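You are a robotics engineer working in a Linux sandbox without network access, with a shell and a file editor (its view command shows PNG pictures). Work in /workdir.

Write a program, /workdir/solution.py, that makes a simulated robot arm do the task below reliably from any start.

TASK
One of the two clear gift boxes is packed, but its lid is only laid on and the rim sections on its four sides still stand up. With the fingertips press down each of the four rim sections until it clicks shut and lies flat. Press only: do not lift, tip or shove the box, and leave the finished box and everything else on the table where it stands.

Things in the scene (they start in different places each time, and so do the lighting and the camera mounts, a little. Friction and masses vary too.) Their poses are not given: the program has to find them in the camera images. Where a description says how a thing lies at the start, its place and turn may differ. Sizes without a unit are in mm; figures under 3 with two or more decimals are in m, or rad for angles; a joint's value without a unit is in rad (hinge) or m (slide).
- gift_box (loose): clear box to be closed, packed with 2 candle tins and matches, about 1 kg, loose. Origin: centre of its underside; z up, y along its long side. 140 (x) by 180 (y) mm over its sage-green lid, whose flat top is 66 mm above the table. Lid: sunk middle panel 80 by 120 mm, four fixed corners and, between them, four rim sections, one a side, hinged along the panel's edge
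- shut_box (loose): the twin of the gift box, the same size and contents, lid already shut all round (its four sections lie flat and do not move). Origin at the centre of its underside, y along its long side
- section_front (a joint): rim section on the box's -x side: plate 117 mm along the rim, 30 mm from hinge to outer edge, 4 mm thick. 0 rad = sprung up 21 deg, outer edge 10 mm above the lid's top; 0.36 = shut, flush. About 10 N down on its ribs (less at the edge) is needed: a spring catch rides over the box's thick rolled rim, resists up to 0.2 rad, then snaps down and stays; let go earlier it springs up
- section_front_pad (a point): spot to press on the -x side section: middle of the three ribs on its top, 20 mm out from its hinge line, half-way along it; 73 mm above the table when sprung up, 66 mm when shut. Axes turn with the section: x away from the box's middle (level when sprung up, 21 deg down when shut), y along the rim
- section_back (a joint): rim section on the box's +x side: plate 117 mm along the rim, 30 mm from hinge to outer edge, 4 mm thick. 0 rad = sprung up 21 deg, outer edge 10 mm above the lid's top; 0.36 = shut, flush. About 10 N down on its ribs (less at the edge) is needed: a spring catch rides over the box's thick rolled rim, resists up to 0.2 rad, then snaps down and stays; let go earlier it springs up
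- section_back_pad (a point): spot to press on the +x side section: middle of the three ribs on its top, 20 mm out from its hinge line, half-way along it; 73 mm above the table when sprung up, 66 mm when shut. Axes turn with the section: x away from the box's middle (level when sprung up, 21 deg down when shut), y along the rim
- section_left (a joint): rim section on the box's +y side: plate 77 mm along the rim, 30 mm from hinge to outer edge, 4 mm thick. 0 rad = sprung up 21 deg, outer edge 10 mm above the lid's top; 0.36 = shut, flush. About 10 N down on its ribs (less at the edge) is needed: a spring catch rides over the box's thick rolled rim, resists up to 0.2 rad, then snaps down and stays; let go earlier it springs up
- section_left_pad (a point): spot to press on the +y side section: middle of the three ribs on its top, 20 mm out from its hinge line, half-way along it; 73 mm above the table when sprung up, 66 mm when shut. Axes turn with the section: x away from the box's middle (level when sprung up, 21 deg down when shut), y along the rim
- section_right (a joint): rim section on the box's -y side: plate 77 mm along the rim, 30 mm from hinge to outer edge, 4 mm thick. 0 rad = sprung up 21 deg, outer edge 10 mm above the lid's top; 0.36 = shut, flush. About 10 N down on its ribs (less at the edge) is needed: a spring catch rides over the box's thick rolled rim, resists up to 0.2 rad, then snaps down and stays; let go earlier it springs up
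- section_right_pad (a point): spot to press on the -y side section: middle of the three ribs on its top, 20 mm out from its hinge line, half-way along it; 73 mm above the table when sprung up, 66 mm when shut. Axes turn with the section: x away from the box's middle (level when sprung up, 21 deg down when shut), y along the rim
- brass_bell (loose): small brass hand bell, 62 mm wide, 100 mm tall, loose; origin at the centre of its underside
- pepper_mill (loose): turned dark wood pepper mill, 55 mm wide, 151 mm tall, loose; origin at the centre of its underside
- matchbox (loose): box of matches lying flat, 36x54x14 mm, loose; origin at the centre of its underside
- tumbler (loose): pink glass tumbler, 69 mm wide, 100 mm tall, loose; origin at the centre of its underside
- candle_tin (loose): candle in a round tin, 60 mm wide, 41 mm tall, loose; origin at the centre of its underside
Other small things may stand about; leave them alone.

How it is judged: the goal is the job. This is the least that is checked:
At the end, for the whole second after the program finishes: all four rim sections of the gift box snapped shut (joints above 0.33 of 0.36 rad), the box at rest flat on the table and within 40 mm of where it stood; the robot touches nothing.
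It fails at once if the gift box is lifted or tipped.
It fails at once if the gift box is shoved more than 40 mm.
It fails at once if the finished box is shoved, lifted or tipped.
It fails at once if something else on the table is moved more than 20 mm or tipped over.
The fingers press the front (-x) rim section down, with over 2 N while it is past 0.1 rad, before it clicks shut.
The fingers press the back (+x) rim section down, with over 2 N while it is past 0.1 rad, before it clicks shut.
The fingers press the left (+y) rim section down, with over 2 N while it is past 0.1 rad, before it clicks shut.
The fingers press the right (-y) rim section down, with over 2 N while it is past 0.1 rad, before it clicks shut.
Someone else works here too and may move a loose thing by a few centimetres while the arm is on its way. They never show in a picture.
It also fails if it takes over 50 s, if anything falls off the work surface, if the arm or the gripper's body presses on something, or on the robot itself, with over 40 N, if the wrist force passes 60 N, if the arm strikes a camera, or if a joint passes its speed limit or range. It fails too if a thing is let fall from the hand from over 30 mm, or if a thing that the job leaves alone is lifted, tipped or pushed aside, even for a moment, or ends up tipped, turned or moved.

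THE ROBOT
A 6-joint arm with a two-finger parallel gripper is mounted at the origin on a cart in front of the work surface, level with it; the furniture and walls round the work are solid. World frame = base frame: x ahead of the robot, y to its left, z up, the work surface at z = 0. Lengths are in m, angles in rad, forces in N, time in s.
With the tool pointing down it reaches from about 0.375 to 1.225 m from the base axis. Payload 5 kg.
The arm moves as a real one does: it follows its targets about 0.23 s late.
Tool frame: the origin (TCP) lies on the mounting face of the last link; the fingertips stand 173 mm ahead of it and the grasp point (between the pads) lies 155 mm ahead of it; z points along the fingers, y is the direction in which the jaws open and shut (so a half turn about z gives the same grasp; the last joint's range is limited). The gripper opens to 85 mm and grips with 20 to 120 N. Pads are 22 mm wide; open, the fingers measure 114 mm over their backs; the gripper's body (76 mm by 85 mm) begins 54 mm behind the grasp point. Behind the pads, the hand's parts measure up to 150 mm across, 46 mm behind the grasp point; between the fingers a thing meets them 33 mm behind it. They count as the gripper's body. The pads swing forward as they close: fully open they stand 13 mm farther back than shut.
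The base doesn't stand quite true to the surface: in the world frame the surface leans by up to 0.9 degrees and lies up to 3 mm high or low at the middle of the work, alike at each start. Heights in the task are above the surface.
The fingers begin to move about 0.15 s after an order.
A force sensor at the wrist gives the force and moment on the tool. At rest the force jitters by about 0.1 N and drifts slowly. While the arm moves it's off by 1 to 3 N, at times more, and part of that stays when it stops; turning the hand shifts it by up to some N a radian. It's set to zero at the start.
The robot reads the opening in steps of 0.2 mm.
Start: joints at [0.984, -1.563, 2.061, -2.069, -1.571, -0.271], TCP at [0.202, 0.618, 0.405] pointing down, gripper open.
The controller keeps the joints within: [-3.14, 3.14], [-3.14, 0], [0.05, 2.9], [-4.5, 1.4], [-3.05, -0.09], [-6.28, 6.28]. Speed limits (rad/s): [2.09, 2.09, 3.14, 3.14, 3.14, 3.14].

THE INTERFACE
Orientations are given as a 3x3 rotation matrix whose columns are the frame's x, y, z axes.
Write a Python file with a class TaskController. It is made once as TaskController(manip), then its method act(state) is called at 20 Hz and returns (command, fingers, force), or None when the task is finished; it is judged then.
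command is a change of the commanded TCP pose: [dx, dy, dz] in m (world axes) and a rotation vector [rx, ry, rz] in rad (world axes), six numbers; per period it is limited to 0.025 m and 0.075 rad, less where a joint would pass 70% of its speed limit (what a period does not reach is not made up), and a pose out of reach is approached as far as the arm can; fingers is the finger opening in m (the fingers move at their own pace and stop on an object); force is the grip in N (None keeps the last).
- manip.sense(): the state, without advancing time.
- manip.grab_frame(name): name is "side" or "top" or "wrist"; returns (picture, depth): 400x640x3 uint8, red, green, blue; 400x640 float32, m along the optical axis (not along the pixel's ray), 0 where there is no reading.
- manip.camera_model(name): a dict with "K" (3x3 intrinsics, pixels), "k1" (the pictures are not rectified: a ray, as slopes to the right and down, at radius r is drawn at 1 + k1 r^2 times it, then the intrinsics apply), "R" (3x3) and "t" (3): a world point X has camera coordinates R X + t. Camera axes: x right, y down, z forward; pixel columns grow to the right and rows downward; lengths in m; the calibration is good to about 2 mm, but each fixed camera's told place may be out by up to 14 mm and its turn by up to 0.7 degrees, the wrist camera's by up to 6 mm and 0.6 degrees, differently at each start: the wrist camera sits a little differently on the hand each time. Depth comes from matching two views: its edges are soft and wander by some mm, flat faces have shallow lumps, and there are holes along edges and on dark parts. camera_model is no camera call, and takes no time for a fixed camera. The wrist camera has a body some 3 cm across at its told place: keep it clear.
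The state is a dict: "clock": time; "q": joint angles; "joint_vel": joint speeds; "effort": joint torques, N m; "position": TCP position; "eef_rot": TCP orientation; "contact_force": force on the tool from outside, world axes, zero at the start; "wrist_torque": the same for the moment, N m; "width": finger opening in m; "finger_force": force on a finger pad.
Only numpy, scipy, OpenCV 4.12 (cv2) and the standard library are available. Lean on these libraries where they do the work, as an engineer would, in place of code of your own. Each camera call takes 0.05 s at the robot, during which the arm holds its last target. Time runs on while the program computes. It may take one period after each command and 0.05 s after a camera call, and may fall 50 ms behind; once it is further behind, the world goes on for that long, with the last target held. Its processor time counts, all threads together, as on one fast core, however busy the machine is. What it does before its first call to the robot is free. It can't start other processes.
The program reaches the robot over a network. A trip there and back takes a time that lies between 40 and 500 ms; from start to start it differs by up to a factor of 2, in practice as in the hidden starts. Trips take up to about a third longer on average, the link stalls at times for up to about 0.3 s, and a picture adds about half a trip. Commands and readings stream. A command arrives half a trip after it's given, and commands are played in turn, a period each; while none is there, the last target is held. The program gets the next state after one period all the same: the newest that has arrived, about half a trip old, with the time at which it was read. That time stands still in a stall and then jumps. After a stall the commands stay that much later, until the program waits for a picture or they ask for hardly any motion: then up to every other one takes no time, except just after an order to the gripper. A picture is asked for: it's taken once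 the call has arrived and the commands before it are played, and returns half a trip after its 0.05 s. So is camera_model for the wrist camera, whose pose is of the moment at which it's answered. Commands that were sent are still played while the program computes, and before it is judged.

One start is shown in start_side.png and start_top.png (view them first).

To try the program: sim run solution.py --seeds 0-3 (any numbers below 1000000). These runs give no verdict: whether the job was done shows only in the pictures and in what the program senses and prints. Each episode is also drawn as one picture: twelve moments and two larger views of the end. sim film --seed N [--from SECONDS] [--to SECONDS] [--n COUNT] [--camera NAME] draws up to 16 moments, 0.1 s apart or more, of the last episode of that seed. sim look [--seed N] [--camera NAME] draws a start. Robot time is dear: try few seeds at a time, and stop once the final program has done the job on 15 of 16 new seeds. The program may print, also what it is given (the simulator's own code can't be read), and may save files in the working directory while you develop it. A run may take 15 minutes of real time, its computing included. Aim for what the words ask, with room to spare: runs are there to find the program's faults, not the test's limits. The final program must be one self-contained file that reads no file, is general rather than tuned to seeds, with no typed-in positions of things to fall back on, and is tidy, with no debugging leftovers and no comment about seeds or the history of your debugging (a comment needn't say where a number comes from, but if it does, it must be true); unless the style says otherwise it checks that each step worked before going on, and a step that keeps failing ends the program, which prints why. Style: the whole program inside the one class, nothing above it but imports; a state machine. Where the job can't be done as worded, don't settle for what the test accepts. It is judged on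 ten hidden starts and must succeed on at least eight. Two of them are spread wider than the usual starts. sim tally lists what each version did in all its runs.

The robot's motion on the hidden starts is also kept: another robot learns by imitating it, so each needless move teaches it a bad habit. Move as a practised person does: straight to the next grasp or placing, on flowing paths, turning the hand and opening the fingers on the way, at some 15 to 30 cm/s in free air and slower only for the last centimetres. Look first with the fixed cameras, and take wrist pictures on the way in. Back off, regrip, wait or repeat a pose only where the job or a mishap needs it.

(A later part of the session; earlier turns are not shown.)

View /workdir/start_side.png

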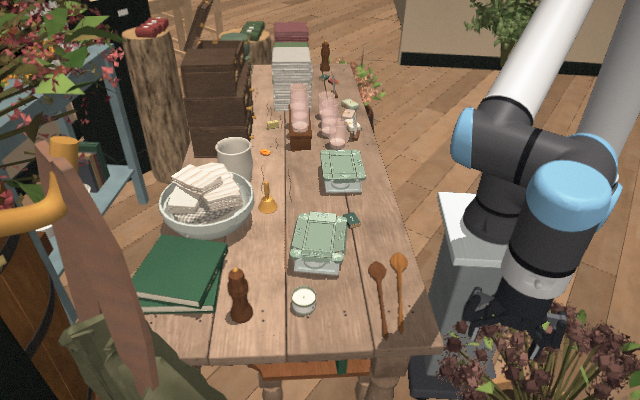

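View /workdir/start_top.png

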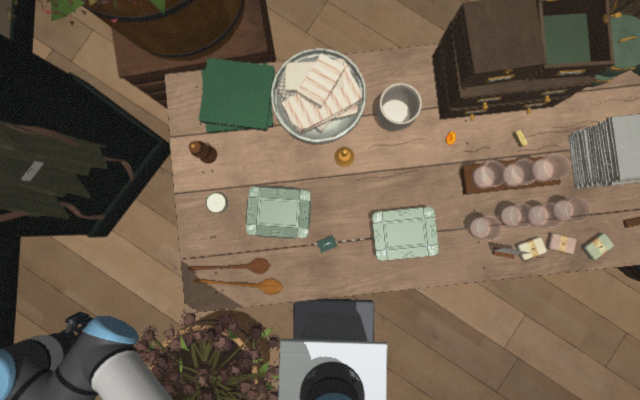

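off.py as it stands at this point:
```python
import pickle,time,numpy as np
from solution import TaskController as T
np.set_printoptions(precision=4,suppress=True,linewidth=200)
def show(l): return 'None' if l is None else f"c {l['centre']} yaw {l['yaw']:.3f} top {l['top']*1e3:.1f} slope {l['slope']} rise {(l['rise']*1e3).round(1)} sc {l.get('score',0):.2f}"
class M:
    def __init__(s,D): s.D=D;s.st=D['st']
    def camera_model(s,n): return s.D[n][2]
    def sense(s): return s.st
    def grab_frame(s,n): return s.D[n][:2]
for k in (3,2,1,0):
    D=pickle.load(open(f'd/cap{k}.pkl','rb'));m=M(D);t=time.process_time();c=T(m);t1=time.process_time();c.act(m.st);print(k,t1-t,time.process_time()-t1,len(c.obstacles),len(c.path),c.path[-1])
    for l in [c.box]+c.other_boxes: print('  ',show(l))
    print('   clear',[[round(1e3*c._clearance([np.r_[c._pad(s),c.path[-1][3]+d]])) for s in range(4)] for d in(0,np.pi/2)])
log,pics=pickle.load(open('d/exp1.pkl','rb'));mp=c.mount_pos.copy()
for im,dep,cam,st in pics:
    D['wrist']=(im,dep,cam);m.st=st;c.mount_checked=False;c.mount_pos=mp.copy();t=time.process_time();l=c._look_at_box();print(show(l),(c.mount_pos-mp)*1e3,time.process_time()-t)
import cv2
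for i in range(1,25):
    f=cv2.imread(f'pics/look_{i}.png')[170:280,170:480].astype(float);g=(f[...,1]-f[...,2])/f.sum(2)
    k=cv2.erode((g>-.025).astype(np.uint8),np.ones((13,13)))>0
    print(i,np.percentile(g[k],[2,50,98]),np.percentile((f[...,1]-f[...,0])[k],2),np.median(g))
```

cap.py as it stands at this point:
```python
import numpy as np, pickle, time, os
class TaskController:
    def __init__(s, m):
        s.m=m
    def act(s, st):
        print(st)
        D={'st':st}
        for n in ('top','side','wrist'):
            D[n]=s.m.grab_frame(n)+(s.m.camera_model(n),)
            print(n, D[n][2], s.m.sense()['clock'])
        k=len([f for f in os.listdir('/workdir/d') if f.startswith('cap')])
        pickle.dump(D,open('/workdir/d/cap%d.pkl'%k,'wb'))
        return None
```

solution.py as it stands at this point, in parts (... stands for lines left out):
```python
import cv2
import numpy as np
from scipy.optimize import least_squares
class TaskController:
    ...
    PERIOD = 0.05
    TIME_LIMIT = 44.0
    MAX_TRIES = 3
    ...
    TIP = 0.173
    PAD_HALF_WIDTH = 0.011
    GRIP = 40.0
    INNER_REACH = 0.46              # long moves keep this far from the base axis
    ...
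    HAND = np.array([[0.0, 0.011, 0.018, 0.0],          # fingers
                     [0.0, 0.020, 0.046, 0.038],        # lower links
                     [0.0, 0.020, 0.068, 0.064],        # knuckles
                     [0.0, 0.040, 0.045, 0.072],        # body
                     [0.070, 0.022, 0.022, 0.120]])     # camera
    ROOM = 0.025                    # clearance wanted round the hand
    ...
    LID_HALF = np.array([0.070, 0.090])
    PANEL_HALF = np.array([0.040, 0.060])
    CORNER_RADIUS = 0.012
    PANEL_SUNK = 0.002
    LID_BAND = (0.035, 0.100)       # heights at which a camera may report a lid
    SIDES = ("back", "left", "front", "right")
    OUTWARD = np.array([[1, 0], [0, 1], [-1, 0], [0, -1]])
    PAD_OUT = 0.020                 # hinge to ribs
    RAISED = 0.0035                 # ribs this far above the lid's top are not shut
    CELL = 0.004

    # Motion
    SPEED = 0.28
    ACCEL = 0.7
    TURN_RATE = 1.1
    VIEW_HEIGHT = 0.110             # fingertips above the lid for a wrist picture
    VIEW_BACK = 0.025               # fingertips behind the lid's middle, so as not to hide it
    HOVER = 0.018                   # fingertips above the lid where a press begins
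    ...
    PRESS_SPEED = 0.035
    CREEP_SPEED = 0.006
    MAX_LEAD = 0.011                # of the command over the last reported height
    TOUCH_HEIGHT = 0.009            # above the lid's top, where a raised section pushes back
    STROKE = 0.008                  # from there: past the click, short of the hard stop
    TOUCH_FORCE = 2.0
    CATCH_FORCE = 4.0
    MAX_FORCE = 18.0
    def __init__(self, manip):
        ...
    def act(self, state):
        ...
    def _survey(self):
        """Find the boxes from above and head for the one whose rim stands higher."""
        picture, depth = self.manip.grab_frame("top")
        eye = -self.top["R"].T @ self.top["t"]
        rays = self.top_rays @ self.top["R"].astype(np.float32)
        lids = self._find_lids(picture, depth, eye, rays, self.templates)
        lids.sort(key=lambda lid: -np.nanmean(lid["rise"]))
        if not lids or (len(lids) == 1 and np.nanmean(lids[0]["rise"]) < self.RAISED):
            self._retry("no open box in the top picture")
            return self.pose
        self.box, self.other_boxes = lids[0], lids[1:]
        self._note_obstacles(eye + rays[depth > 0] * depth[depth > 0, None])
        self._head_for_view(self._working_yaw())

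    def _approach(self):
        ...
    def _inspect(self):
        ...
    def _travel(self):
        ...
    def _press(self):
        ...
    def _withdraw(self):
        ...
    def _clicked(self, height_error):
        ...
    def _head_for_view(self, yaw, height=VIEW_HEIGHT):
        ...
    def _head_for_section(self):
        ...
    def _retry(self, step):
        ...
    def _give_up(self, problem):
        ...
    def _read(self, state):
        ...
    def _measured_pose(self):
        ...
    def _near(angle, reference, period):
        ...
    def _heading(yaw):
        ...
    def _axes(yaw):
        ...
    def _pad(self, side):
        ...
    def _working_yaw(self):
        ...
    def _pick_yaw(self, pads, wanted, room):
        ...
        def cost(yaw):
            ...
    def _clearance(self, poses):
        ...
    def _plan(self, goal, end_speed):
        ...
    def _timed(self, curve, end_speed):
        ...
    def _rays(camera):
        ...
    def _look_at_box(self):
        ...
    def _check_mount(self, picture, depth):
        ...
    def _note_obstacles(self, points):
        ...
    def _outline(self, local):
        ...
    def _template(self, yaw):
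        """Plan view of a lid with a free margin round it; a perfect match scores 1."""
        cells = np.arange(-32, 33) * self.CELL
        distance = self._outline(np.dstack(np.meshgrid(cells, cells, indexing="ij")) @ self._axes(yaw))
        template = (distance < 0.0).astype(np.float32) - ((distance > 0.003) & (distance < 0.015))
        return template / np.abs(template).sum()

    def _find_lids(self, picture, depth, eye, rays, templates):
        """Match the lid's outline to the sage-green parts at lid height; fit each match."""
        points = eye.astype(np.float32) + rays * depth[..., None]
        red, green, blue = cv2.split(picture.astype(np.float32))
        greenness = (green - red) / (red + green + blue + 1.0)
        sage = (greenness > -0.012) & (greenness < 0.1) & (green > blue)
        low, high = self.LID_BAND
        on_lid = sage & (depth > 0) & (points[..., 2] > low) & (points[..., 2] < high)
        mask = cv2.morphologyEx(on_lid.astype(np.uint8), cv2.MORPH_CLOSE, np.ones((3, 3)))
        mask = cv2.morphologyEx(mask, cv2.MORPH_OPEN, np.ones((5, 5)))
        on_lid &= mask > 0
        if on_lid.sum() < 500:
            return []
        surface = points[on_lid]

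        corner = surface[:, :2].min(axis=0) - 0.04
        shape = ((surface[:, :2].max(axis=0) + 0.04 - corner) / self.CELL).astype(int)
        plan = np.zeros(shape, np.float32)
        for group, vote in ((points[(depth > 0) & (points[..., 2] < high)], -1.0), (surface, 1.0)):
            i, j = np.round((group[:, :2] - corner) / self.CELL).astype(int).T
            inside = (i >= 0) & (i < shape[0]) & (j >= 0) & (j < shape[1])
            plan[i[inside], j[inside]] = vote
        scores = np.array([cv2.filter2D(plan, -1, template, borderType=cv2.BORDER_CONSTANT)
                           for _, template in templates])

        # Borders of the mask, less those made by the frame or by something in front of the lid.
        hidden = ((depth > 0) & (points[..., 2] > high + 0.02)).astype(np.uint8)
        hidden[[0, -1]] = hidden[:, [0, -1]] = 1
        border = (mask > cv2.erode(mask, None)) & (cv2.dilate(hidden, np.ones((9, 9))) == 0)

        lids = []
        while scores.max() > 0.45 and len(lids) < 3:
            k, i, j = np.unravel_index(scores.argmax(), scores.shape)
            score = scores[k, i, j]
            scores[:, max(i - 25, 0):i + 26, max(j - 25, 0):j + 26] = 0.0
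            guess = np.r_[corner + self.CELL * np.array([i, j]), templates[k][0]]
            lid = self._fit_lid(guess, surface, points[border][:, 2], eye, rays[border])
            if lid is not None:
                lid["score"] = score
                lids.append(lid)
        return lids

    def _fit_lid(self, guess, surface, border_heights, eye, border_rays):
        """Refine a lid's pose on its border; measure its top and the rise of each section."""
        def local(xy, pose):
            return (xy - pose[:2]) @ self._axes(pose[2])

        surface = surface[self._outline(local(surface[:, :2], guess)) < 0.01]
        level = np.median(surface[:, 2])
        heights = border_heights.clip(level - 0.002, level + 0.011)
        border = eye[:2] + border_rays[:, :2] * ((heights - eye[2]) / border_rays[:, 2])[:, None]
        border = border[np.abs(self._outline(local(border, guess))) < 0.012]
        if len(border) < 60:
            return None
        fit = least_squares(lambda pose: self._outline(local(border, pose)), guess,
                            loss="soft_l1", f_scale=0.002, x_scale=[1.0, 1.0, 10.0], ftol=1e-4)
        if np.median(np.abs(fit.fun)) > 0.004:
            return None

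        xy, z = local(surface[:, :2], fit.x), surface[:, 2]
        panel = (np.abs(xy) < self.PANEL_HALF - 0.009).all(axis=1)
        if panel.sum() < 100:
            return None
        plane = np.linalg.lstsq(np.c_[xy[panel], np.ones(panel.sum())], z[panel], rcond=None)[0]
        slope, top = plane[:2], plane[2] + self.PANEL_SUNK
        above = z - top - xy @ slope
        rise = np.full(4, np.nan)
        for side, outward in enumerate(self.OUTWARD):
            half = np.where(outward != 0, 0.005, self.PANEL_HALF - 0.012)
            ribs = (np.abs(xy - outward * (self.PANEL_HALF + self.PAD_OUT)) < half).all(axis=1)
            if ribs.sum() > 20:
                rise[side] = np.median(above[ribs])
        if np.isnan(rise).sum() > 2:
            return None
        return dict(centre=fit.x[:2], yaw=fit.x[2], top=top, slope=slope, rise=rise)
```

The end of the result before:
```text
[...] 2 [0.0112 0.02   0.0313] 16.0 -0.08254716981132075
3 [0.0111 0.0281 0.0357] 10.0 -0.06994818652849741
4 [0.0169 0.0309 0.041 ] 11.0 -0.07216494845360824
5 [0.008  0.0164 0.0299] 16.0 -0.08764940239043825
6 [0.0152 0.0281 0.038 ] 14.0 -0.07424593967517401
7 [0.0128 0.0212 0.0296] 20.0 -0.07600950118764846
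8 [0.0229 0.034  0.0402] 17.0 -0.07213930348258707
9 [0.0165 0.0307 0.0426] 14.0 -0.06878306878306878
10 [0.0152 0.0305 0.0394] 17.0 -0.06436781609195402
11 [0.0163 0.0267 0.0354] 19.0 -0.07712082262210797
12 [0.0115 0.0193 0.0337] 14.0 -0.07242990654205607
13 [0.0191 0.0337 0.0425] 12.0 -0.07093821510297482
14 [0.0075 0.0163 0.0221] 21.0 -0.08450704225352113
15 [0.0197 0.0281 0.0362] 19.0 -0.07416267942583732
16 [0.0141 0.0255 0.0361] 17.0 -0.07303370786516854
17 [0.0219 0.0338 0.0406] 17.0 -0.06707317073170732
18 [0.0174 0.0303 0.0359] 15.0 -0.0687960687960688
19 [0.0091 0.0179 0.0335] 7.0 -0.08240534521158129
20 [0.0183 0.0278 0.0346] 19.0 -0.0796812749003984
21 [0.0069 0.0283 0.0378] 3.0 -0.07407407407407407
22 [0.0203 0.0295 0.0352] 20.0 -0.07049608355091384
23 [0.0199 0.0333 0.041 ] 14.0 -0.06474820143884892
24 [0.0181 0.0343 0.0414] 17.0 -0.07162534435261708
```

```bash
cd /workdir; python3 - <<'E'
s=open('solution.py').read()
s=s.replace("""        on_lid = sage & (depth > 0) & (points[..., 2] > low) & (points[..., 2] < high)
        mask = cv2.morphologyEx(on_lid.astype(np.uint8), cv2.MORPH_CLOSE, np.ones((3, 3)))
""","""        on_lid = sage & (depth > 0) & (points[..., 2] > low) & (points[..., 2] < high)
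        mask = (on_lid | (sage & (depth == 0))).astype(np.uint8)
        mask = cv2.morphologyEx(mask, cv2.MORPH_CLOSE, np.ones((3, 3)))
""")
s=s.replace("""        if np.median(np.abs(fit.fun)) > 0.004:
            return None
""","""        print('res',np.median(np.abs(fit.fun)),len(border))
""")
open('solution.py','w').write(s)
E
python3 off.py | head -40; cat > prof.py <<'E'
import cProfile,pstats,re
src=open('off.py').read().split("for k in")[0];exec(src)
D=pickle.load(open('d/cap1.pkl','rb'));m=M(D);c=T(m)
cProfile.run('c.act(m.st)','p');pstats.Stats('p').sort_stats('tottime').print_stats(8)
E
python3 prof.py | tail -16
```

```text
res 0.001662101513859704 254
res 0.002123104435423861 244
3 0.16101079099999982 0.4493995100000001 2494 62 [ 0.5157 -0.0783  0.1648 -0.2094]
   c [ 0.5402 -0.0835] yaw 1.361 top 54.8 slope [-0.0573 -0.0124] rise [6.2 4.4 1.4 1.5] sc 0.89
   c [0.5566 0.2627] yaw 2.974 top 60.8 slope [0.0459 0.0238] rise [-10.5  -6.9  -3.3  -3.6] sc 0.86
   clear [[50, 50, 50, 50], [50, 50, 50, 50]]
res 0.0017061807247809556 276
res 0.0014281338928518253 280
2 0.1420923650000001 0.3936507849999997 863 48 [0.5905 0.2026 0.1856 0.5495]
   c [0.6118 0.2156] yaw 2.120 top 75.6 slope [-0.0371 -0.0344] rise [ 5.7 10.8  7.   3.1] sc 0.88
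   c [ 0.5598 -0.1665] yaw 2.455 top 73.9 slope [ 0.0458 -0.0211] rise [-3.8  3.9 -0.7 -7.6] sc 0.91
   clear [[50, 50, 50, 30], [50, 50, 50, 36]]
res 0.0022358793630061595 286
res 0.001527508355594849 254
1 0.1337390759999999 0.3944876690000001 2798 75 [ 0.5102 -0.2653  0.1753  0.2236]
   c [ 0.5345 -0.2597] yaw 1.794 top 65.3 slope [-0.0239  0.0751] rise [ 5.3  0.6  3.5 13.6] sc 0.89
   c [0.5073 0.1547] yaw 2.448 top 64.7 slope [-0.0173  0.0537] rise [ -1.7 -10.8  -0.4  -2.4] sc 0.90
   clear [[50, 50, 48, 50], [50, 50, 50, 50]]
res 0.002426552582902173 246
res 0.0015610183042976816 292
0 0.13135693400000026 0.3544553989999999 896 52 [0.5486 0.1126 0.1783 0.8283]
   c [0.5655 0.1311] yaw 2.399 top 68.3 slope [0.0421 0.0227] rise [ 5.8  5.3 10.1  5.6] sc 0.91
   c [ 0.5778 -0.1743] yaw 0.189 top 68.8 slope [0.0072 0.0234] rise [-4.5 -6.5 -0.3 -3.3] sc 0.91
   clear [[50, 50, 50, 50], [50, 50, 50, 50]]
res 0.001690053118184525 460
c [0.5594 0.1317] yaw 2.418 top 64.0 slope [ 0.0016 -0.0114] rise [7.7 8.3 8.9 8.6] sc 0.81 [ 3.0652 -0.4132  7.0954] 0.05073988000000007
res 0.0013782433648984356 536
c [0.5592 0.1321] yaw 2.423 top 63.9 slope [-0.0001 -0.0121] rise [7.9 8.1 8.6 8.4] sc 0.79 [ 3.287  -0.615   6.6147] 0.05069997000000015
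res 0.0022389540907415528 362
c [0.5581 0.1333] yaw 2.416 top 63.2 slope [ 0.0003 -0.0117] rise [8.4 8.1 nan 8.5] sc 0.66 [ 3.1137 -0.568   6.9902] 0.045853208000000034
res 0.0011974905894476216 421
c [0.561  0.1311] yaw 2.413 top 64.1 slope [ 0.0012 -0.0122] rise [0.3 8.1 8.7 8.5] sc 0.75 [ 3.245  -0.4598  6.7058] 0.04379770900000013
1 [0.012  0.0316 0.0393] 4.0 -0.07289293849658314
2 [0.0112 0.02   0.0313] 16.0 -0.08254716981132075
3 [0.0111 0.0281 0.0357] 10.0 -0.06994818652849741
4 [0.0169 0.0309 0.041 ] 11.0 -0.07216494845360824
5 [0.008  0.0164 0.0299] 16.0 -0.08764940239043825
6 [0.0152 0.0281 0.038 ] 14.0 -0.07424593967517401
7 [0.0128 0.0212 0.0296] 20.0 -0.07600950118764846
8 [0.0229 0.034  0.0402] 17.0 -0.07213930348258707
         7034 function calls (6976 primitive calls) in 0.459 seconds

   Ordered by: internal time
   List reduced from 292 to 8 due to restriction <8>

   ncalls  tottime  percall  cumtime  percall filename:lineno(function)
       30    0.300    0.010    0.300    0.010 {filter2D}
        1    0.041    0.041    0.398    0.398 /workdir/solution.py:415(_find_lids)
        1    0.021    0.021    0.459    0.459 /workdir/solution.py:106(_survey)
      360    0.019    0.000    0.019    0.000 {method 'reduce' of 'numpy.ufunc' objects}
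        1    0.018    0.018    0.018    0.018 {method 'sort' of 'numpy.ndarray' objects}
        2    0.008    0.004    0.008    0.004 {method 'argmax' of 'numpy.ndarray' objects}
      296    0.006    0.000    0.006    0.000 {built-in method numpy.array}
        1    0.006    0.006    0.028    0.028 /workdir/solution.py:394(_note_obstacles)
```

```bash
cd /workdir; python3 - <<'E'
s=open('solution.py').read()
s=s.replace("""        print('res',np.median(np.abs(fit.fun)),len(border))
""","""        if np.median(np.abs(fit.fun)) > 0.005:
            return None
""")
s=s.replace("CELL = 0.004","CELL = 0.005").replace("np.arange(-32, 33)","np.arange(-25, 26)").replace("max(i - 25, 0):i + 26, max(j - 25, 0):j + 26","max(i - 20, 0):i + 21, max(j - 20, 0):j + 21")
s=s.replace("np.nanmean(lids[0][\"rise\"]) < self.RAISED)","np.nanmean(lids[0][\"rise\"]) < 0.001)")
open('solution.py','w').write(s)
E
cat > wrap.txt <<'E'

import pickle, os
_Base=TaskController
def _show(l): return 'None' if l is None else f"c {(l['centre']*1e3).round(1)} yaw {l['yaw']:.3f} top {l['top']*1e3:.1f} slope {l['slope'].round(3)} rise {(l['rise']*1e3).round(1)} sc {l.get('score',0):.2f}"
class _M:
    def __init__(s,m): s.m=m;s.pics=[];s.cams={}
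    def camera_model(s,n): s.cams[n]=s.m.camera_model(n);return s.cams[n]
    def sense(s): return s.m.sense()
    def grab_frame(s,n):
        f=s.m.grab_frame(n);s.pics.append((n,f,s.m.sense()));return f
class TaskController(_Base):
    def __init__(s,m):
        super().__init__(_M(m));s.log=[];s.mp=s.mount_pos.copy()
    def _survey(s):
        r=super()._survey()
        for l in [s.box]+s.other_boxes: print('top',_show(l))
        return r
    def _look_at_box(s):
        l=super()._look_at_box();print('%.2f wrist'%s.now['clock'],_show(l),'mount',((s.mount_pos-s.mp)*1e3).round(1),'moved',None if l is None else ((l['centre']-s.box['centre'])*1e3).round(1));return l
    def _clicked(s,e):
        pad=s._pad(s.side)
        print('%.2f click %s err %.1f (tot %.1f) peak %.1f at +%.1f extra %.1f clear %.0f yaw %.2f'%(s.now['clock'],s.SIDES[s.side],e*1e3,(e+s.height_error)*1e3,s.stroke['peak'],(s.tip[2]-pad[2])*1e3,s.stroke['extra']*1e3,s._clearance([np.r_[pad,s.pose[3]]])*1e3,s.pose[3]))
        return super()._clicked(e)
    def act(s,st):
        r=super().act(st)
        s.log.append((st,s.pose.copy(),getattr(s.state,'__name__',None),None if s.side is None else s._pad(s.side)))
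        if r is None:
            k=len(os.listdir('/workdir/d'));print('log',k)
            pickle.dump((s.log,s.manip.pics,s.manip.cams),open('/workdir/d/r%d.pkl'%k,'wb'))
        return r
E
python3 off.py | head -22; cat solution.py wrap.txt > dbg.py; sim run dbg.py --seeds 1-2
```

```text
3 0.1508680739999999 0.31941026799999994 2494 62 [ 0.5157 -0.0783  0.1648 -0.2093]
   c [ 0.5402 -0.0835] yaw 1.361 top 54.8 slope [-0.0573 -0.0124] rise [6.2 4.4 1.4 1.5] sc 0.91
   c [0.5566 0.2627] yaw 2.974 top 60.8 slope [0.0459 0.0238] rise [-10.5  -6.9  -3.3  -3.6] sc 0.89
   clear [[50, 50, 50, 50], [50, 50, 50, 50]]
2 0.14686358399999988 0.29852883399999985 863 48 [0.5905 0.2026 0.1856 0.5496]
   c [0.6118 0.2156] yaw 2.120 top 75.6 slope [-0.0371 -0.0344] rise [ 5.7 10.8  7.   3.1] sc 0.90
   c [ 0.5597 -0.1664] yaw 2.453 top 73.9 slope [ 0.0469 -0.0209] rise [-3.9  3.9 -0.7 -7.5] sc 0.93
   clear [[50, 50, 50, 30], [50, 50, 50, 36]]
1 0.1280289149999998 0.33322384100000013 2798 75 [ 0.5102 -0.2653  0.1753  0.2236]
   c [ 0.5345 -0.2597] yaw 1.794 top 65.3 slope [-0.0239  0.0751] rise [ 5.3  0.6  3.5 13.6] sc 0.91
   c [0.5073 0.1548] yaw 2.448 top 64.7 slope [-0.0173  0.0537] rise [ -1.7 -10.7  -0.4  -2.4] sc 0.93
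   clear [[50, 50, 48, 50], [50, 50, 50, 50]]
0 0.14522738899999998 0.300349336 896 52 [0.5486 0.1126 0.1783 0.8283]
   c [0.5655 0.1311] yaw 2.399 top 68.3 slope [0.0421 0.0227] rise [ 5.8  5.3 10.1  5.6] sc 0.91
   c [ 0.5778 -0.1743] yaw 0.189 top 68.8 slope [0.0072 0.0234] rise [-4.5 -6.5 -0.3 -3.3] sc 0.94
   clear [[50, 50, 50, 50], [50, 50, 50, 50]]
c [0.5594 0.1317] yaw 2.417 top 64.0 slope [ 0.0016 -0.0114] rise [7.7 8.3 8.9 8.6] sc 0.81 [ 3.0652 -0.4132  7.0954] 0.04283188700000018
c [0.5592 0.1321] yaw 2.423 top 63.9 slope [-0.0001 -0.0121] rise [7.9 8.1 8.6 8.4] sc 0.78 [ 3.287  -0.615   6.6147] 0.042862221000000034
c [0.5399 0.1503] yaw 2.382 top 64.7 slope [ 0.1126 -0.0063] rise [nan 6.1 4.2 7.9] sc 0.67 [ 3.1137 -0.568   6.9902] 0.03748893099999995
c [0.561  0.1311] yaw 2.413 top 64.1 slope [ 0.0012 -0.0122] rise [0.3 8.1 8.7 8.5] sc 0.75 [ 3.245  -0.4598  6.7058] 0.04457531800000014
1 [0.012  0.0316 0.0393] 4.0 -0.07289293849658314
2 [0.0112 0.02   0.0313] 16.0 -0.08254716981132075
seed 1: ran (13.41 s, 0.25 s of it while the program computed)
  peaks (forces smoothed over 0.04 s; joint_speed as a share of its limit): {'wrist_N': 8.0, 'joint_speed': 0.3}
  printed:
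    top c [541.3 -84.2] yaw 1.350 top 54.8 slope [-0.059 -0.072] rise [ 9.3 11.3 -0.1 -2.2] sc 0.92
    top c [556.5 262.4] yaw 2.972 top 58.5 slope [0.048 0.018] rise [-5.4 -1.  -0.5 -2.1] sc 0.92
    4.11 wrist c [ 552.  -101.1] yaw 1.361 top 62.9 slope [0.006 0.   ] rise [8.4 7.5 8.  nan] sc 0.73 mount [3.1 5.3 4.4] moved [ 10.7 -16.9]
    5.71 click left err 3.3 (tot 3.3) peak 8.1 at +6.3 extra 0.0 clear 50 yaw -0.21
    7.36 click back err 0.9 (tot 2.9) peak 7.0 at +4.5 extra 0.0 clear 50 yaw -0.21
    9.01 click right err 1.2 (tot 3.8) peak 7.0 at +4.8 extra 0.0 clear 50 yaw -0.21
    10.71 click front err -0.6 (tot 2.7) peak 6.6 at +3.7 extra 0.0 clear 50 yaw -0.21
    12.07 wrist c [549.1 -99.5] yaw 1.367 top 64.2 slope [0.004 0.003] rise [0.6 nan 0.3 0.6] sc 0.80 mount [3.1 5.3 4.4] moved [-2.9  1.6]
    Done: all four rim sections lie flat.
    log 6
seed 2: ran (12.61 s, 0.25 s of it while the program computed)
  peaks (forces smoothed over 0.04 s; joint_speed as a share of its limit): {'wrist_N': 7.55, 'joint_speed': 0.24}
  printed:
    top c [612.5 215.8] yaw 2.111 top 77.0 slope [-0.028 -0.019] rise [7.5 5.7 3.8 1.4] sc 0.91
    top c [ 559.7 -166.4] yaw 2.469 top 74.4 slope [ 0.031 -0.072] rise [-4.4  3.7  1.  -6. ] sc 0.93
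    3.33 wrist c [603.5 212.9] yaw 2.123 top 65.6 slope [-0.005 -0.003] rise [8.2 nan 8.1 8.5] sc 0.76 mount [5.2 0.4 0.8] moved [-9.  -2.9]
    5.08 click front err 1.5 (tot 1.5) peak 6.5 at +4.9 extra 0.0 clear 50 yaw 0.55
    6.67 click right err 1.9 (tot 2.8) peak 5.6 at +5.5 extra 0.0 clear 27 yaw 0.55
    8.38 click back err -1.3 (tot 0.7) peak 7.5 at +3.3 extra 0.0 clear 50 yaw 0.55
    10.03 click left err 0.1 (tot 1.3) peak 6.7 at +3.9 extra 0.0 clear 50 yaw 0.55
    11.28 wrist c [602.6 214. ] yaw 2.124 top 67.4 slope [-0.005 -0.003] rise [0.3 1.  0.4 0.4] sc 0.79 mount [5.2 0.4 0.8] moved [-0.9  1.1]
    Done: all four rim sections lie flat.
    log 5
seed 1 drawn, picture: /workdir/pics/film_7_1.png
seed 2 drawn, picture: /workdir/pics/film_7_2.png
2 run
```

```bash
cd /workdir; sim film --seed 1 --from 5.3 --to 10.25 --n 4 --camera wrist; cat > v6.py <<'E'
import pickle,sys,numpy as np
np.set_printoptions(precision=1,suppress=True,linewidth=200)
log,pics,cams=pickle.load(open(f'd/r{sys.argv[1]}.pkl','rb'))
a,b=float(sys.argv[2]),float(sys.argv[3]);prev=None
for st,p,s,pad in log:
    tip=st['position']+.173*st['eef_rot'][:,2]
    v=0 if prev is None else np.linalg.norm(tip-prev[0])/max(st['clock']-prev[1],1e-3);prev=tip,st['clock']
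    if pad is None: pad=np.zeros(3)
    if a<=st['clock']<=b: print('%.2f %-9s'%(st['clock'],s),'cmd',(p[:3]-pad)*1e3,'tip',(tip-pad)*1e3,'v %.0f'%(v*1e3),'F',st['contact_force'],'ff %.1f'%st['finger_force'])
E
python3 v6.py 6 3.3 9.3
```

View /workdir/pics/film_7_2.png

```text
picture: /workdir/pics/part_0_1.png
3.30 _approach cmd [506.6 -50.6 172.4] tip [474.9  34.2 191.5] v 276 F [-2.5  0.9 -0.7] ff 0.0
3.35 _approach cmd [509.7 -58.9 170.2] tip [480.   21.6 188.9] v 275 F [-4.  -1.  -0.6] ff 0.0
3.40 _approach cmd [512.4 -66.3 168.2] tip [485.    9.1 186.3] v 274 F [-2.1 -0.8  0.1] ff 0.0
3.45 _approach cmd [513.6 -69.6 167.3] tip [489.8  -3.2 183.6] v 271 F [-2.7  0.2  1. ] ff 0.0
3.50 _approach cmd [514.7 -72.6 166.5] tip [494.4 -15.1 180.9] v 261 F [-3.4 -0.1 -0.4] ff 0.0
3.55 _approach cmd [515.8 -75.7 165.6] tip [498.6 -26.3 178.2] v 245 F [-3.2  0.1 -1.1] ff 0.0
3.60 _approach cmd [516.9 -78.7 164.8] tip [502.4 -36.6 175.7] v 225 F [-2.6 -0.8 -1.7] ff 0.0
3.65 _approach cmd [516.9 -78.7 164.8] tip [505.6 -45.6 173.5] v 195 F [-2.4 -0.5 -1.7] ff 0.0
3.70 _approach cmd [516.9 -78.7 164.8] tip [508.2 -53.1 171.5] v 163 F [-2.8 -0.9 -1.2] ff 0.0
3.75 _approach cmd [516.9 -78.7 164.8] tip [510.4 -59.3 169.9] v 137 F [-1.3  0.  -0.2] ff 0.0
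3.80 _approach cmd [516.9 -78.7 164.8] tip [512.2 -64.6 168.5] v 114 F [-1.9 -0.5 -0.1] ff 0.0
3.85 _approach cmd [516.9 -78.7 164.8] tip [513.6 -68.7 167.4] v 90 F [-2.4  0.1 -0.8] ff 0.0
3.90 _approach cmd [516.9 -78.7 164.8] tip [514.6 -71.8 166.6] v 67 F [-3.4 -0.  -0.4] ff 0.0
3.95 _travel   cmd [ 42.6   5.6 100.8] tip [ 41.6  10.4 103.1] v 48 F [-3.5 -0.2 -1.2] ff 0.0
4.16 _travel   cmd [41.6  5.5 98.8] tip [ 42.8   6.6 102.1] v 20 F [-2.9  0.4  0. ] ff 0.0
4.21 _travel   cmd [39.5  5.2 95.1] tip [ 42.9   6.3 102. ] v 7 F [-2.8  0.3 -0.1] ff 0.0
4.26 _travel   cmd [36.5  4.8 90. ] tip [ 43.    6.1 101.9] v 4 F [-2.9  0.2 -0. ] ff 0.0
4.31 _travel   cmd [32.5  4.3 83.5] tip [ 43.    5.9 101.7] v 6 F [-2.6  0.3  0.1] ff 0.0
4.36 _travel   cmd [27.5  3.6 75.6] tip [ 42.7   5.8 101.2] v 12 F [-2.5  0.5  0.7] ff 0.0
4.41 _travel   cmd [21.5  2.8 66.2] tip [ 42.2   5.6 100. ] v 26 F [-2.9  0.5  1.1] ff 0.0
4.46 _travel   cmd [15.   2.  55.7] tip [41.1  5.3 98. ] v 46 F [-2.6  0.4  0.8] ff 0.0
4.51 _travel   cmd [ 9.5  1.3 46.1] tip [39.3  5.1 94.8] v 73 F [-2.5  0.8  1. ] ff 0.0
4.56 _travel   cmd [ 5.3  0.7 37.7] tip [36.8  4.6 90.6] v 98 F [-1.9  0.3  1.5] ff 0.0
4.61 _travel   cmd [ 2.4  0.3 30.6] tip [33.6  4.1 85.1] v 128 F [-1.6  0.2  1.5] ff 0.0
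4.66 _travel   cmd [ 0.8  0.1 24.8] tip [29.6  3.5 78.4] v 158 F [-1.5 -0.2  0.5] ff 0.0
4.71 _travel   cmd [ 0.1  0.  20.6] tip [25.   2.8 70.7] v 180 F [-1.9 -1.2  0. ] ff 0.0
4.76 _travel   cmd [ 0.  0. 18.] tip [20.3  2.1 62.4] v 190 F [-2.6 -0.5  0.1] ff 0.0
4.81 _press    cmd [ 0.  0. 18.] tip [15.8  1.5 54.3] v 186 F [-3.3  0.3  0.3] ff 0.0
4.86 _press    cmd [ 0.  0. 18.] tip [11.8  1.1 46.6] v 174 F [-3.   0.9 -0.3] ff 0.0
4.91 _press    cmd [ 0.  0. 18.] tip [ 8.6  0.7 39.6] v 154 F [-3.6  0.1 -0.8] ff 0.0
4.96 _press    cmd [ 0.  0. 18.] tip [ 6.   0.5 33.6] v 131 F [-4.2 -0.6 -0.8] ff 0.0
5.01 _press    cmd [ 0.   0.  17.9] tip [ 4.1  0.3 28.9] v 100 F [-3.7  0.2 -0.3] ff 0.0
5.06 _press    cmd [ 0.   0.  16.2] tip [ 2.8  0.2 25.5] v 73 F [-3.9  0.4 -0.4] ff 0.0
5.11 _press    cmd [ 0.   0.  14.4] tip [ 1.9  0.1 23.1] v 51 F [-3.   0.4 -0.3] ff 0.0
5.16 _press    cmd [ 0.   0.  12.7] tip [ 1.2  0.1 21.4] v 37 F [-3.  -0.  -0.1] ff 0.0
5.21 _press    cmd [ 0.   0.  10.9] tip [ 0.8  0.1 20.2] v 25 F [-2.9  0.5  0.1] ff 0.0
5.26 _press    cmd [0.  0.  9.2] tip [ 0.6  0.  19.2] v 21 F [-3.   0.8 -0.4] ff 0.0
5.31 _press    cmd [0.  0.  7.4] tip [ 0.4 -0.  18.1] v 23 F [-3.2  0.4  0.2] ff 0.0
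5.36 _press    cmd [0.  0.  5.8] tip [ 0.3 -0.  16.8] v 25 F [-3.  -0.   0.2] ff 0.0
5.41 _press    cmd [0.  0.  4.4] tip [ 0.2 -0.1 15.4] v 28 F [-3.2  0.1 -0.2] ff 0.0
5.46 _press    cmd [0.  0.  2.9] tip [ 0.2 -0.  13.9] v 30 F [-3.   0.2  0.4] ff 0.2
5.51 _press    cmd [0.  0.  2.9] tip [ 0.1 -0.  12.3] v 32 F [-4.3  0.7  3. ] ff 1.1
5.56 _press    cmd [0.  0.  2.9] tip [ 0.1 -0.1 10.8] v 31 F [-6.3  1.6  7.9] ff 3.0
5.61 _press    cmd [0.  0.  2.9] tip [ 0.1 -0.1  9.2] v 32 F [-6.7  1.5  7. ] ff 3.1
5.66 _press    cmd [0.  0.  2.9] tip [ 0.  -0.1  7.6] v 31 F [-5.9  0.9  4. ] ff 1.8
5.71 _travel   cmd [-90.7 -42.    2. ] tip [-90.8 -42.1   4. ] v 28 F [-3.2  0.3 -0.7] ff 0.0
5.76 _travel   cmd [-90.5 -41.9   4.1] tip [-90.8 -42.    2.9] v 21 F [-3.1  0.5 -0.2] ff 0.0
5.81 _travel   cmd [-89.8 -41.6   8.2] tip [-90.8 -42.    2.2] v 15 F [-3.1  0.2 -0.2] ff 0.0
5.86 _travel   cmd [-87.6 -40.6  13.7] tip [-90.7 -42.1   1.7] v 9 F [-5.9  1.5  7.2] ff 3.6
5.91 _travel   cmd [-83.3 -38.6  19.8] tip [-90.7 -42.1   1.7] v 1 F [-6.7  1.8  7.4] ff 3.8
5.96 _travel   cmd [-76.5 -35.4  25.4] tip [-90.7 -41.9   2. ] v 7 F [-3.3  0.3 -0.7] ff 0.0
6.01 _travel   cmd [-67.3 -31.1  30. ] tip [-90.6 -41.9   3.1] v 22 F [-3.4  0.2 -0.4] ff 0.0
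6.06 _travel   cmd [-56.  -25.9  33.1] tip [-90.1 -41.6   5.1] v 43 F [-3.1 -0.2 -0.1] ff 0.0
6.11 _travel   cmd [-43.5 -20.1  34.5] tip [-88.8 -41.    8.2] v 67 F [-3.8  0.8 -0.5] ff 0.0
6.16 _travel   cmd [-31.8 -14.7  34.3] tip [-86.2 -39.9  12. ] v 94 F [-3.3  0.3 -0.7] ff 0.0
6.21 _travel   cmd [-21.8 -10.1  32.9] tip [-82.2 -38.2  16.2] v 121 F [-4.3  0.3  0.4] ff 0.0
6.26 _travel   cmd [-13.4  -6.2  30.6] tip [-76.5 -35.7  20.4] v 151 F [-3.8  0.6  1.1] ff 0.0
6.31 _travel   cmd [-7.  -3.2 27.6] tip [-69.1 -32.6  24.1] v 178 F [-3.6 -0.1 -0.1] ff 0.0
6.36 _travel   cmd [-2.6 -1.2 24.1] tip [-60.4 -28.8  27.2] v 199 F [-3.7  0.7  0.1] ff 0.0
6.41 _travel   cmd [-0.4 -0.2 20.6] tip [-51.  -24.7  29.4] v 209 F [-2.6  1.1  1.5] ff 0.0
6.46 _travel   cmd [ 0.  0. 18.] tip [-41.6 -20.5  30.5] v 207 F [-2.6  0.3 -0. ] ff 0.0
6.51 _press    cmd [ 0.  0. 18.] tip [-32.7 -16.4  30.5] v 197 F [-2.2  0.1  0.4] ff 0.0
6.56 _press    cmd [ 0.  0. 18.] tip [-24.6 -12.6  29.6] v 179 F [-2.5  1.4  0.8] ff 0.0
6.61 _press    cmd [ 0.   0.  16.8] tip [-17.9  -9.4  27.8] v 153 F [-2.5  0.8 -0.5] ff 0.0
6.66 _press    cmd [ 0.   0.  15.1] tip [-12.6  -6.7  25.7] v 125 F [-2.5  0.1 -0.2] ff 0.0
6.71 _press    cmd [ 0.   0.  13.3] tip [-8.8 -4.7 23.6] v 96 F [-3.3 -0.7  0.8] ff 0.0
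6.76 _press    cmd [ 0.   0.  11.6] tip [-6.1 -3.2 21.9] v 71 F [-2.3  0.4  0.2] ff 0.0
6.81 _press    cmd [0.  0.  9.8] tip [-4.1 -2.2 20.6] v 52 F [-2.7  0.9 -0.6] ff 0.0
6.86 _press    cmd [0.  0.  8.2] tip [-2.8 -1.5 19.2] v 42 F [-2.6  1.1 -0.1] ff 0.0
6.91 _press    cmd [0.  0.  6.7] tip [-1.8 -1.  17.7] v 35 F [-3.1  0.4 -0.2] ff 0.0
6.96 _press    cmd [0.  0.  5.2] tip [-1.2 -0.7 16.2] v 33 F [-3.4  0.8  0.3] ff 0.0
7.01 _press    cmd [0.  0.  3.7] tip [-0.8 -0.5 14.7] v 33 F [-3.   0.3  0. ] ff 0.0
7.06 _press    cmd [0.  0.  2.1] tip [-0.5 -0.3 13.1] v 33 F [-2.8  0.2 -0.2] ff 0.0
7.11 _press    cmd [0. 0. 2.] tip [-0.3 -0.2 11.5] v 32 F [-3.3  1.5  1.4] ff 0.4
7.16 _press    cmd [0.  0.  1.9] tip [-0.1 -0.1  9.9] v 31 F [-4.3  3.9  5.6] ff 2.4
7.21 _press    cmd [0.  0.  1.9] tip [ 0.1 -0.   8.5] v 29 F [-3.5  4.   7. ] ff 3.1
7.26 _press    cmd [0.  0.  1.9] tip [ 0.2 -0.   7.1] v 29 F [-2.7  3.7  5.9] ff 2.6
7.31 _press    cmd [0.  0.  1.9] tip [ 0.2 -0.   5.7] v 27 F [-2.6  1.8  2.9] ff 1.3
7.36 _travel   cmd [-65.7  75.3   3.1] tip [-65.6  75.3   4.3] v 24 F [-3.6  0.1  0.2] ff 0.0
7.41 _travel   cmd [-65.6  75.2   5.3] tip [-65.8  75.3   3.5] v 18 F [-3.1 -0.   0. ] ff 0.0
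7.46 _travel   cmd [-65.   74.5   9.4] tip [-65.8  75.3   2.9] v 12 F [-2.9  0.2  0.3] ff 0.0
7.51 _travel   cmd [-63.5  72.8  14.9] tip [-65.8  75.3   2.5] v 7 F [-3.2  0.2  0. ] ff 0.0
7.56 _travel   cmd [-60.3  69.2  20.9] tip [-65.8  75.3   2.5] v 1 F [-3.1  0.3 -0.2] ff 0.0
7.61 _travel   cmd [-55.4  63.5  26.5] tip [-65.8  75.3   2.9] v 9 F [-3.2  0.4 -0.6] ff 0.0
7.66 _travel   cmd [-48.7  55.8  30.9] tip [-65.7  75.1   4.1] v 23 F [-3.5  0.1 -0.3] ff 0.0
7.71 _travel   cmd [-40.4  46.3  33.8] tip [-65.3  74.7   6.2] v 44 F [-3.1  0.6 -0.5] ff 0.0
7.76 _travel   cmd [-31.4  36.   35.1] tip [-64.4  73.6   9.3] v 68 F [-3.4 -0.2  0.6] ff 0.0
7.81 _travel   cmd [-22.9  26.3  34.7] tip [-62.5  71.6  13.1] v 94 F [-4.1  1.6  0.6] ff 0.0
7.86 _travel   cmd [-15.7  18.   33.2] tip [-59.6  68.3  17.2] v 121 F [-4.4  1.6 -0.4] ff 0.0
7.91 _travel   cmd [-9.7 11.1 30.8] tip [-55.3  63.6  21.4] v 152 F [-4.1  0.9  1. ] ff 0.0
7.96 _travel   cmd [-5.   5.7 27.7] tip [-49.8  57.6  25.1] v 179 F [-2.8  2.1  1.1] ff 0.0
8.01 _travel   cmd [-1.8  2.1 24.1] tip [-43.5  50.5  27.9] v 199 F [-4.2  1.5  1.4] ff 0.0
8.06 _travel   cmd [-0.3  0.4 20.5] tip [-36.6  42.7  29.9] v 211 F [-4.   2.3  0.6] ff 0.0
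8.11 _travel   cmd [ 0.  0. 18.] tip [-29.7  34.9  30.8] v 208 F [-2.8  0.6  1. ] ff 0.0
8.16 _press    cmd [ 0.  0. 18.] tip [-23.2  27.5  30.8] v 199 F [-1.6 -0.5  0.3] ff 0.0
8.21 _press    cmd [ 0.  0. 18.] tip [-17.4  20.8  29.7] v 178 F [-2.4  0.8 -0.7] ff 0.0
8.26 _press    cmd [ 0.   0.  16.9] tip [-12.6  15.1  27.9] v 152 F [-2.7 -0.6  0.2] ff 0.0
8.31 _press    cmd [ 0.   0.  15.2] tip [-8.9 10.7 25.7] v 124 F [-3.1  0.4  0.3] ff 0.0
8.36 _press    cmd [ 0.   0.  13.4] tip [-6.2  7.4 23.6] v 95 F [-2.9 -0.2 -0.4] ff 0.0
8.41 _press    cmd [ 0.   0.  11.7] tip [-4.2  5.1 22. ] v 69 F [-2.1 -0.2  0.2] ff 0.0
8.46 _press    cmd [0.  0.  9.9] tip [-2.9  3.4 20.5] v 52 F [-2.6  0.1 -0.3] ff 0.0
8.51 _press    cmd [0.  0.  8.2] tip [-1.9  2.3 19.2] v 40 F [-2.7  0.1  0. ] ff 0.0
8.56 _press    cmd [0.  0.  6.8] tip [-1.3  1.5 17.8] v 35 F [-3.   0.4 -0. ] ff 0.0
8.61 _press    cmd [0.  0.  5.3] tip [-0.9  1.  16.3] v 33 F [-2.9  0.7 -0.2] ff 0.0
8.66 _press    cmd [0.  0.  3.7] tip [-0.6  0.7 14.7] v 33 F [-3.3  0.4 -0.2] ff 0.0
8.71 _press    cmd [0.  0.  2.1] tip [-0.4  0.5 13.1] v 32 F [-2.9  0.1 -0.1] ff 0.0
8.76 _press    cmd [0. 0. 2.] tip [-0.2  0.2 11.6] v 31 F [-0.9  0.6  1.8] ff 1.0
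8.81 _press    cmd [0. 0. 2.] tip [ 0.2  0.1 10.2] v 28 F [0.4 1.8 5.6] ff 2.7
8.86 _press    cmd [0. 0. 2.] tip [ 0.5 -0.1  8.9] v 27 F [0.5 0.8 7. ] ff 3.3
8.91 _press    cmd [0. 0. 2.] tip [ 0.7 -0.2  7.5] v 29 F [ 0.4 -0.   5.4] ff 2.9
8.96 _press    cmd [0. 0. 2.] tip [ 0.7 -0.3  6.1] v 27 F [-0.  -0.2  3.1] ff 1.6
9.01 _travel   cmd [90.7 42.   3. ] tip [91.1 41.8  4.4] v 27 F [-3.2  0.3 -0.6] ff 0.0
9.06 _travel   cmd [90.5 41.9  5.1] tip [90.8 42.   3.3] v 23 F [-2.7  0.2 -0.5] ff 0.0
9.11 _travel   cmd [89.8 41.6  9.2] tip [90.7 42.   2.7] v 13 F [-2.9  0.1 -0.1] ff 0.0
9.16 _travel   cmd [87.6 40.6 14.7] tip [90.7 42.   2.3] v 7 F [-2.9  0.2  0. ] ff 0.0
9.21 _travel   cmd [83.3 38.6 20.7] tip [90.6 42.   2.3] v 2 F [-2.9  0.2 -0. ] ff 0.0
9.26 _travel   cmd [76.4 35.4 26.3] tip [90.6 42.   2.7] v 9 F [-2.7  0.4 -0.2] ff 0.0
```

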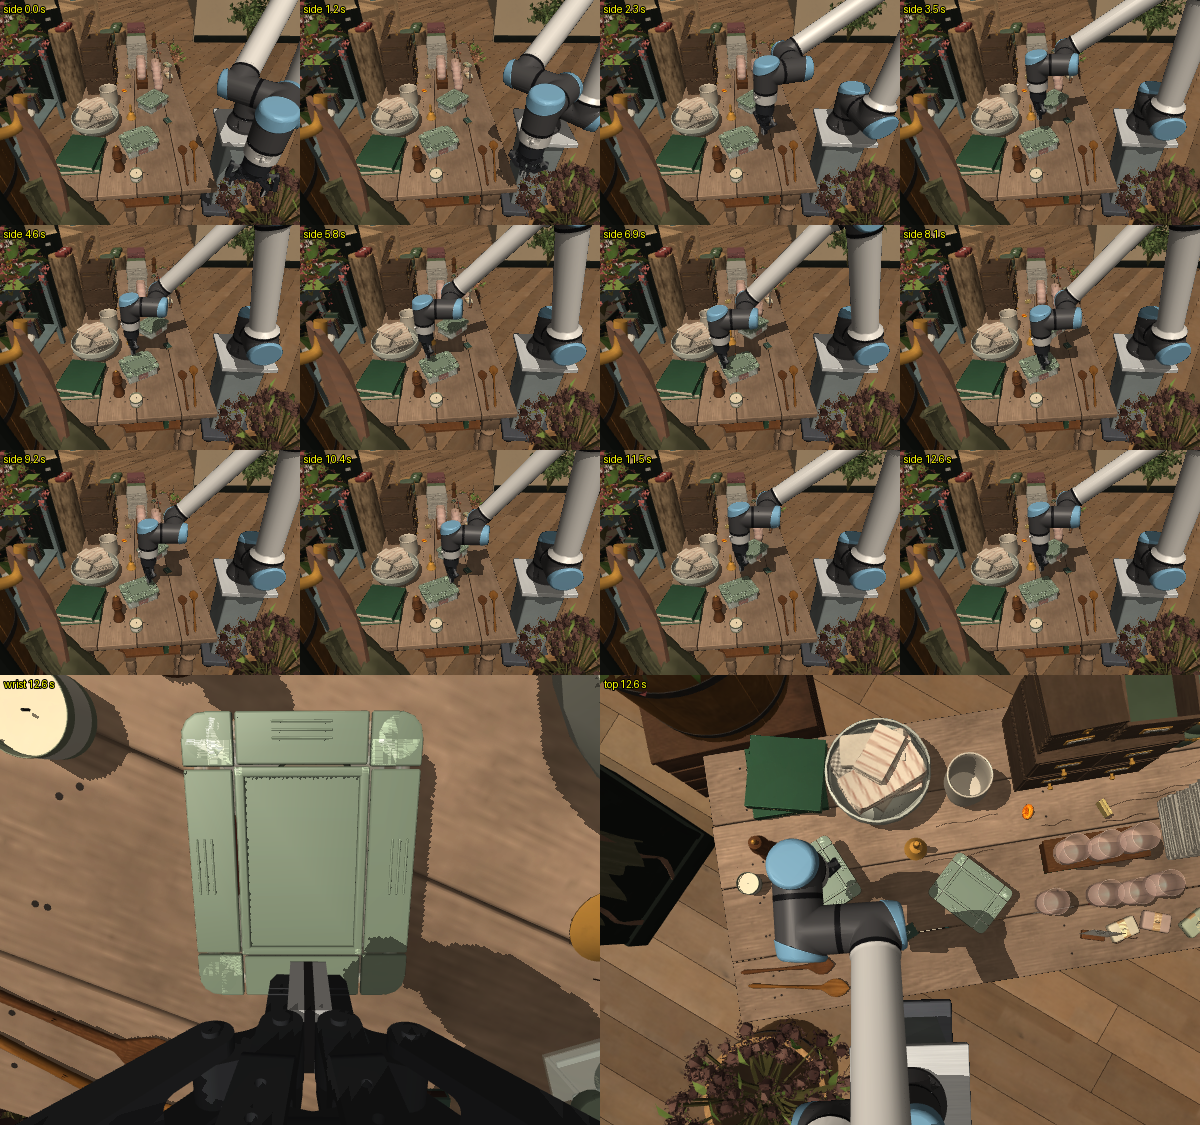

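View /workdir/pics/part_0_1.png

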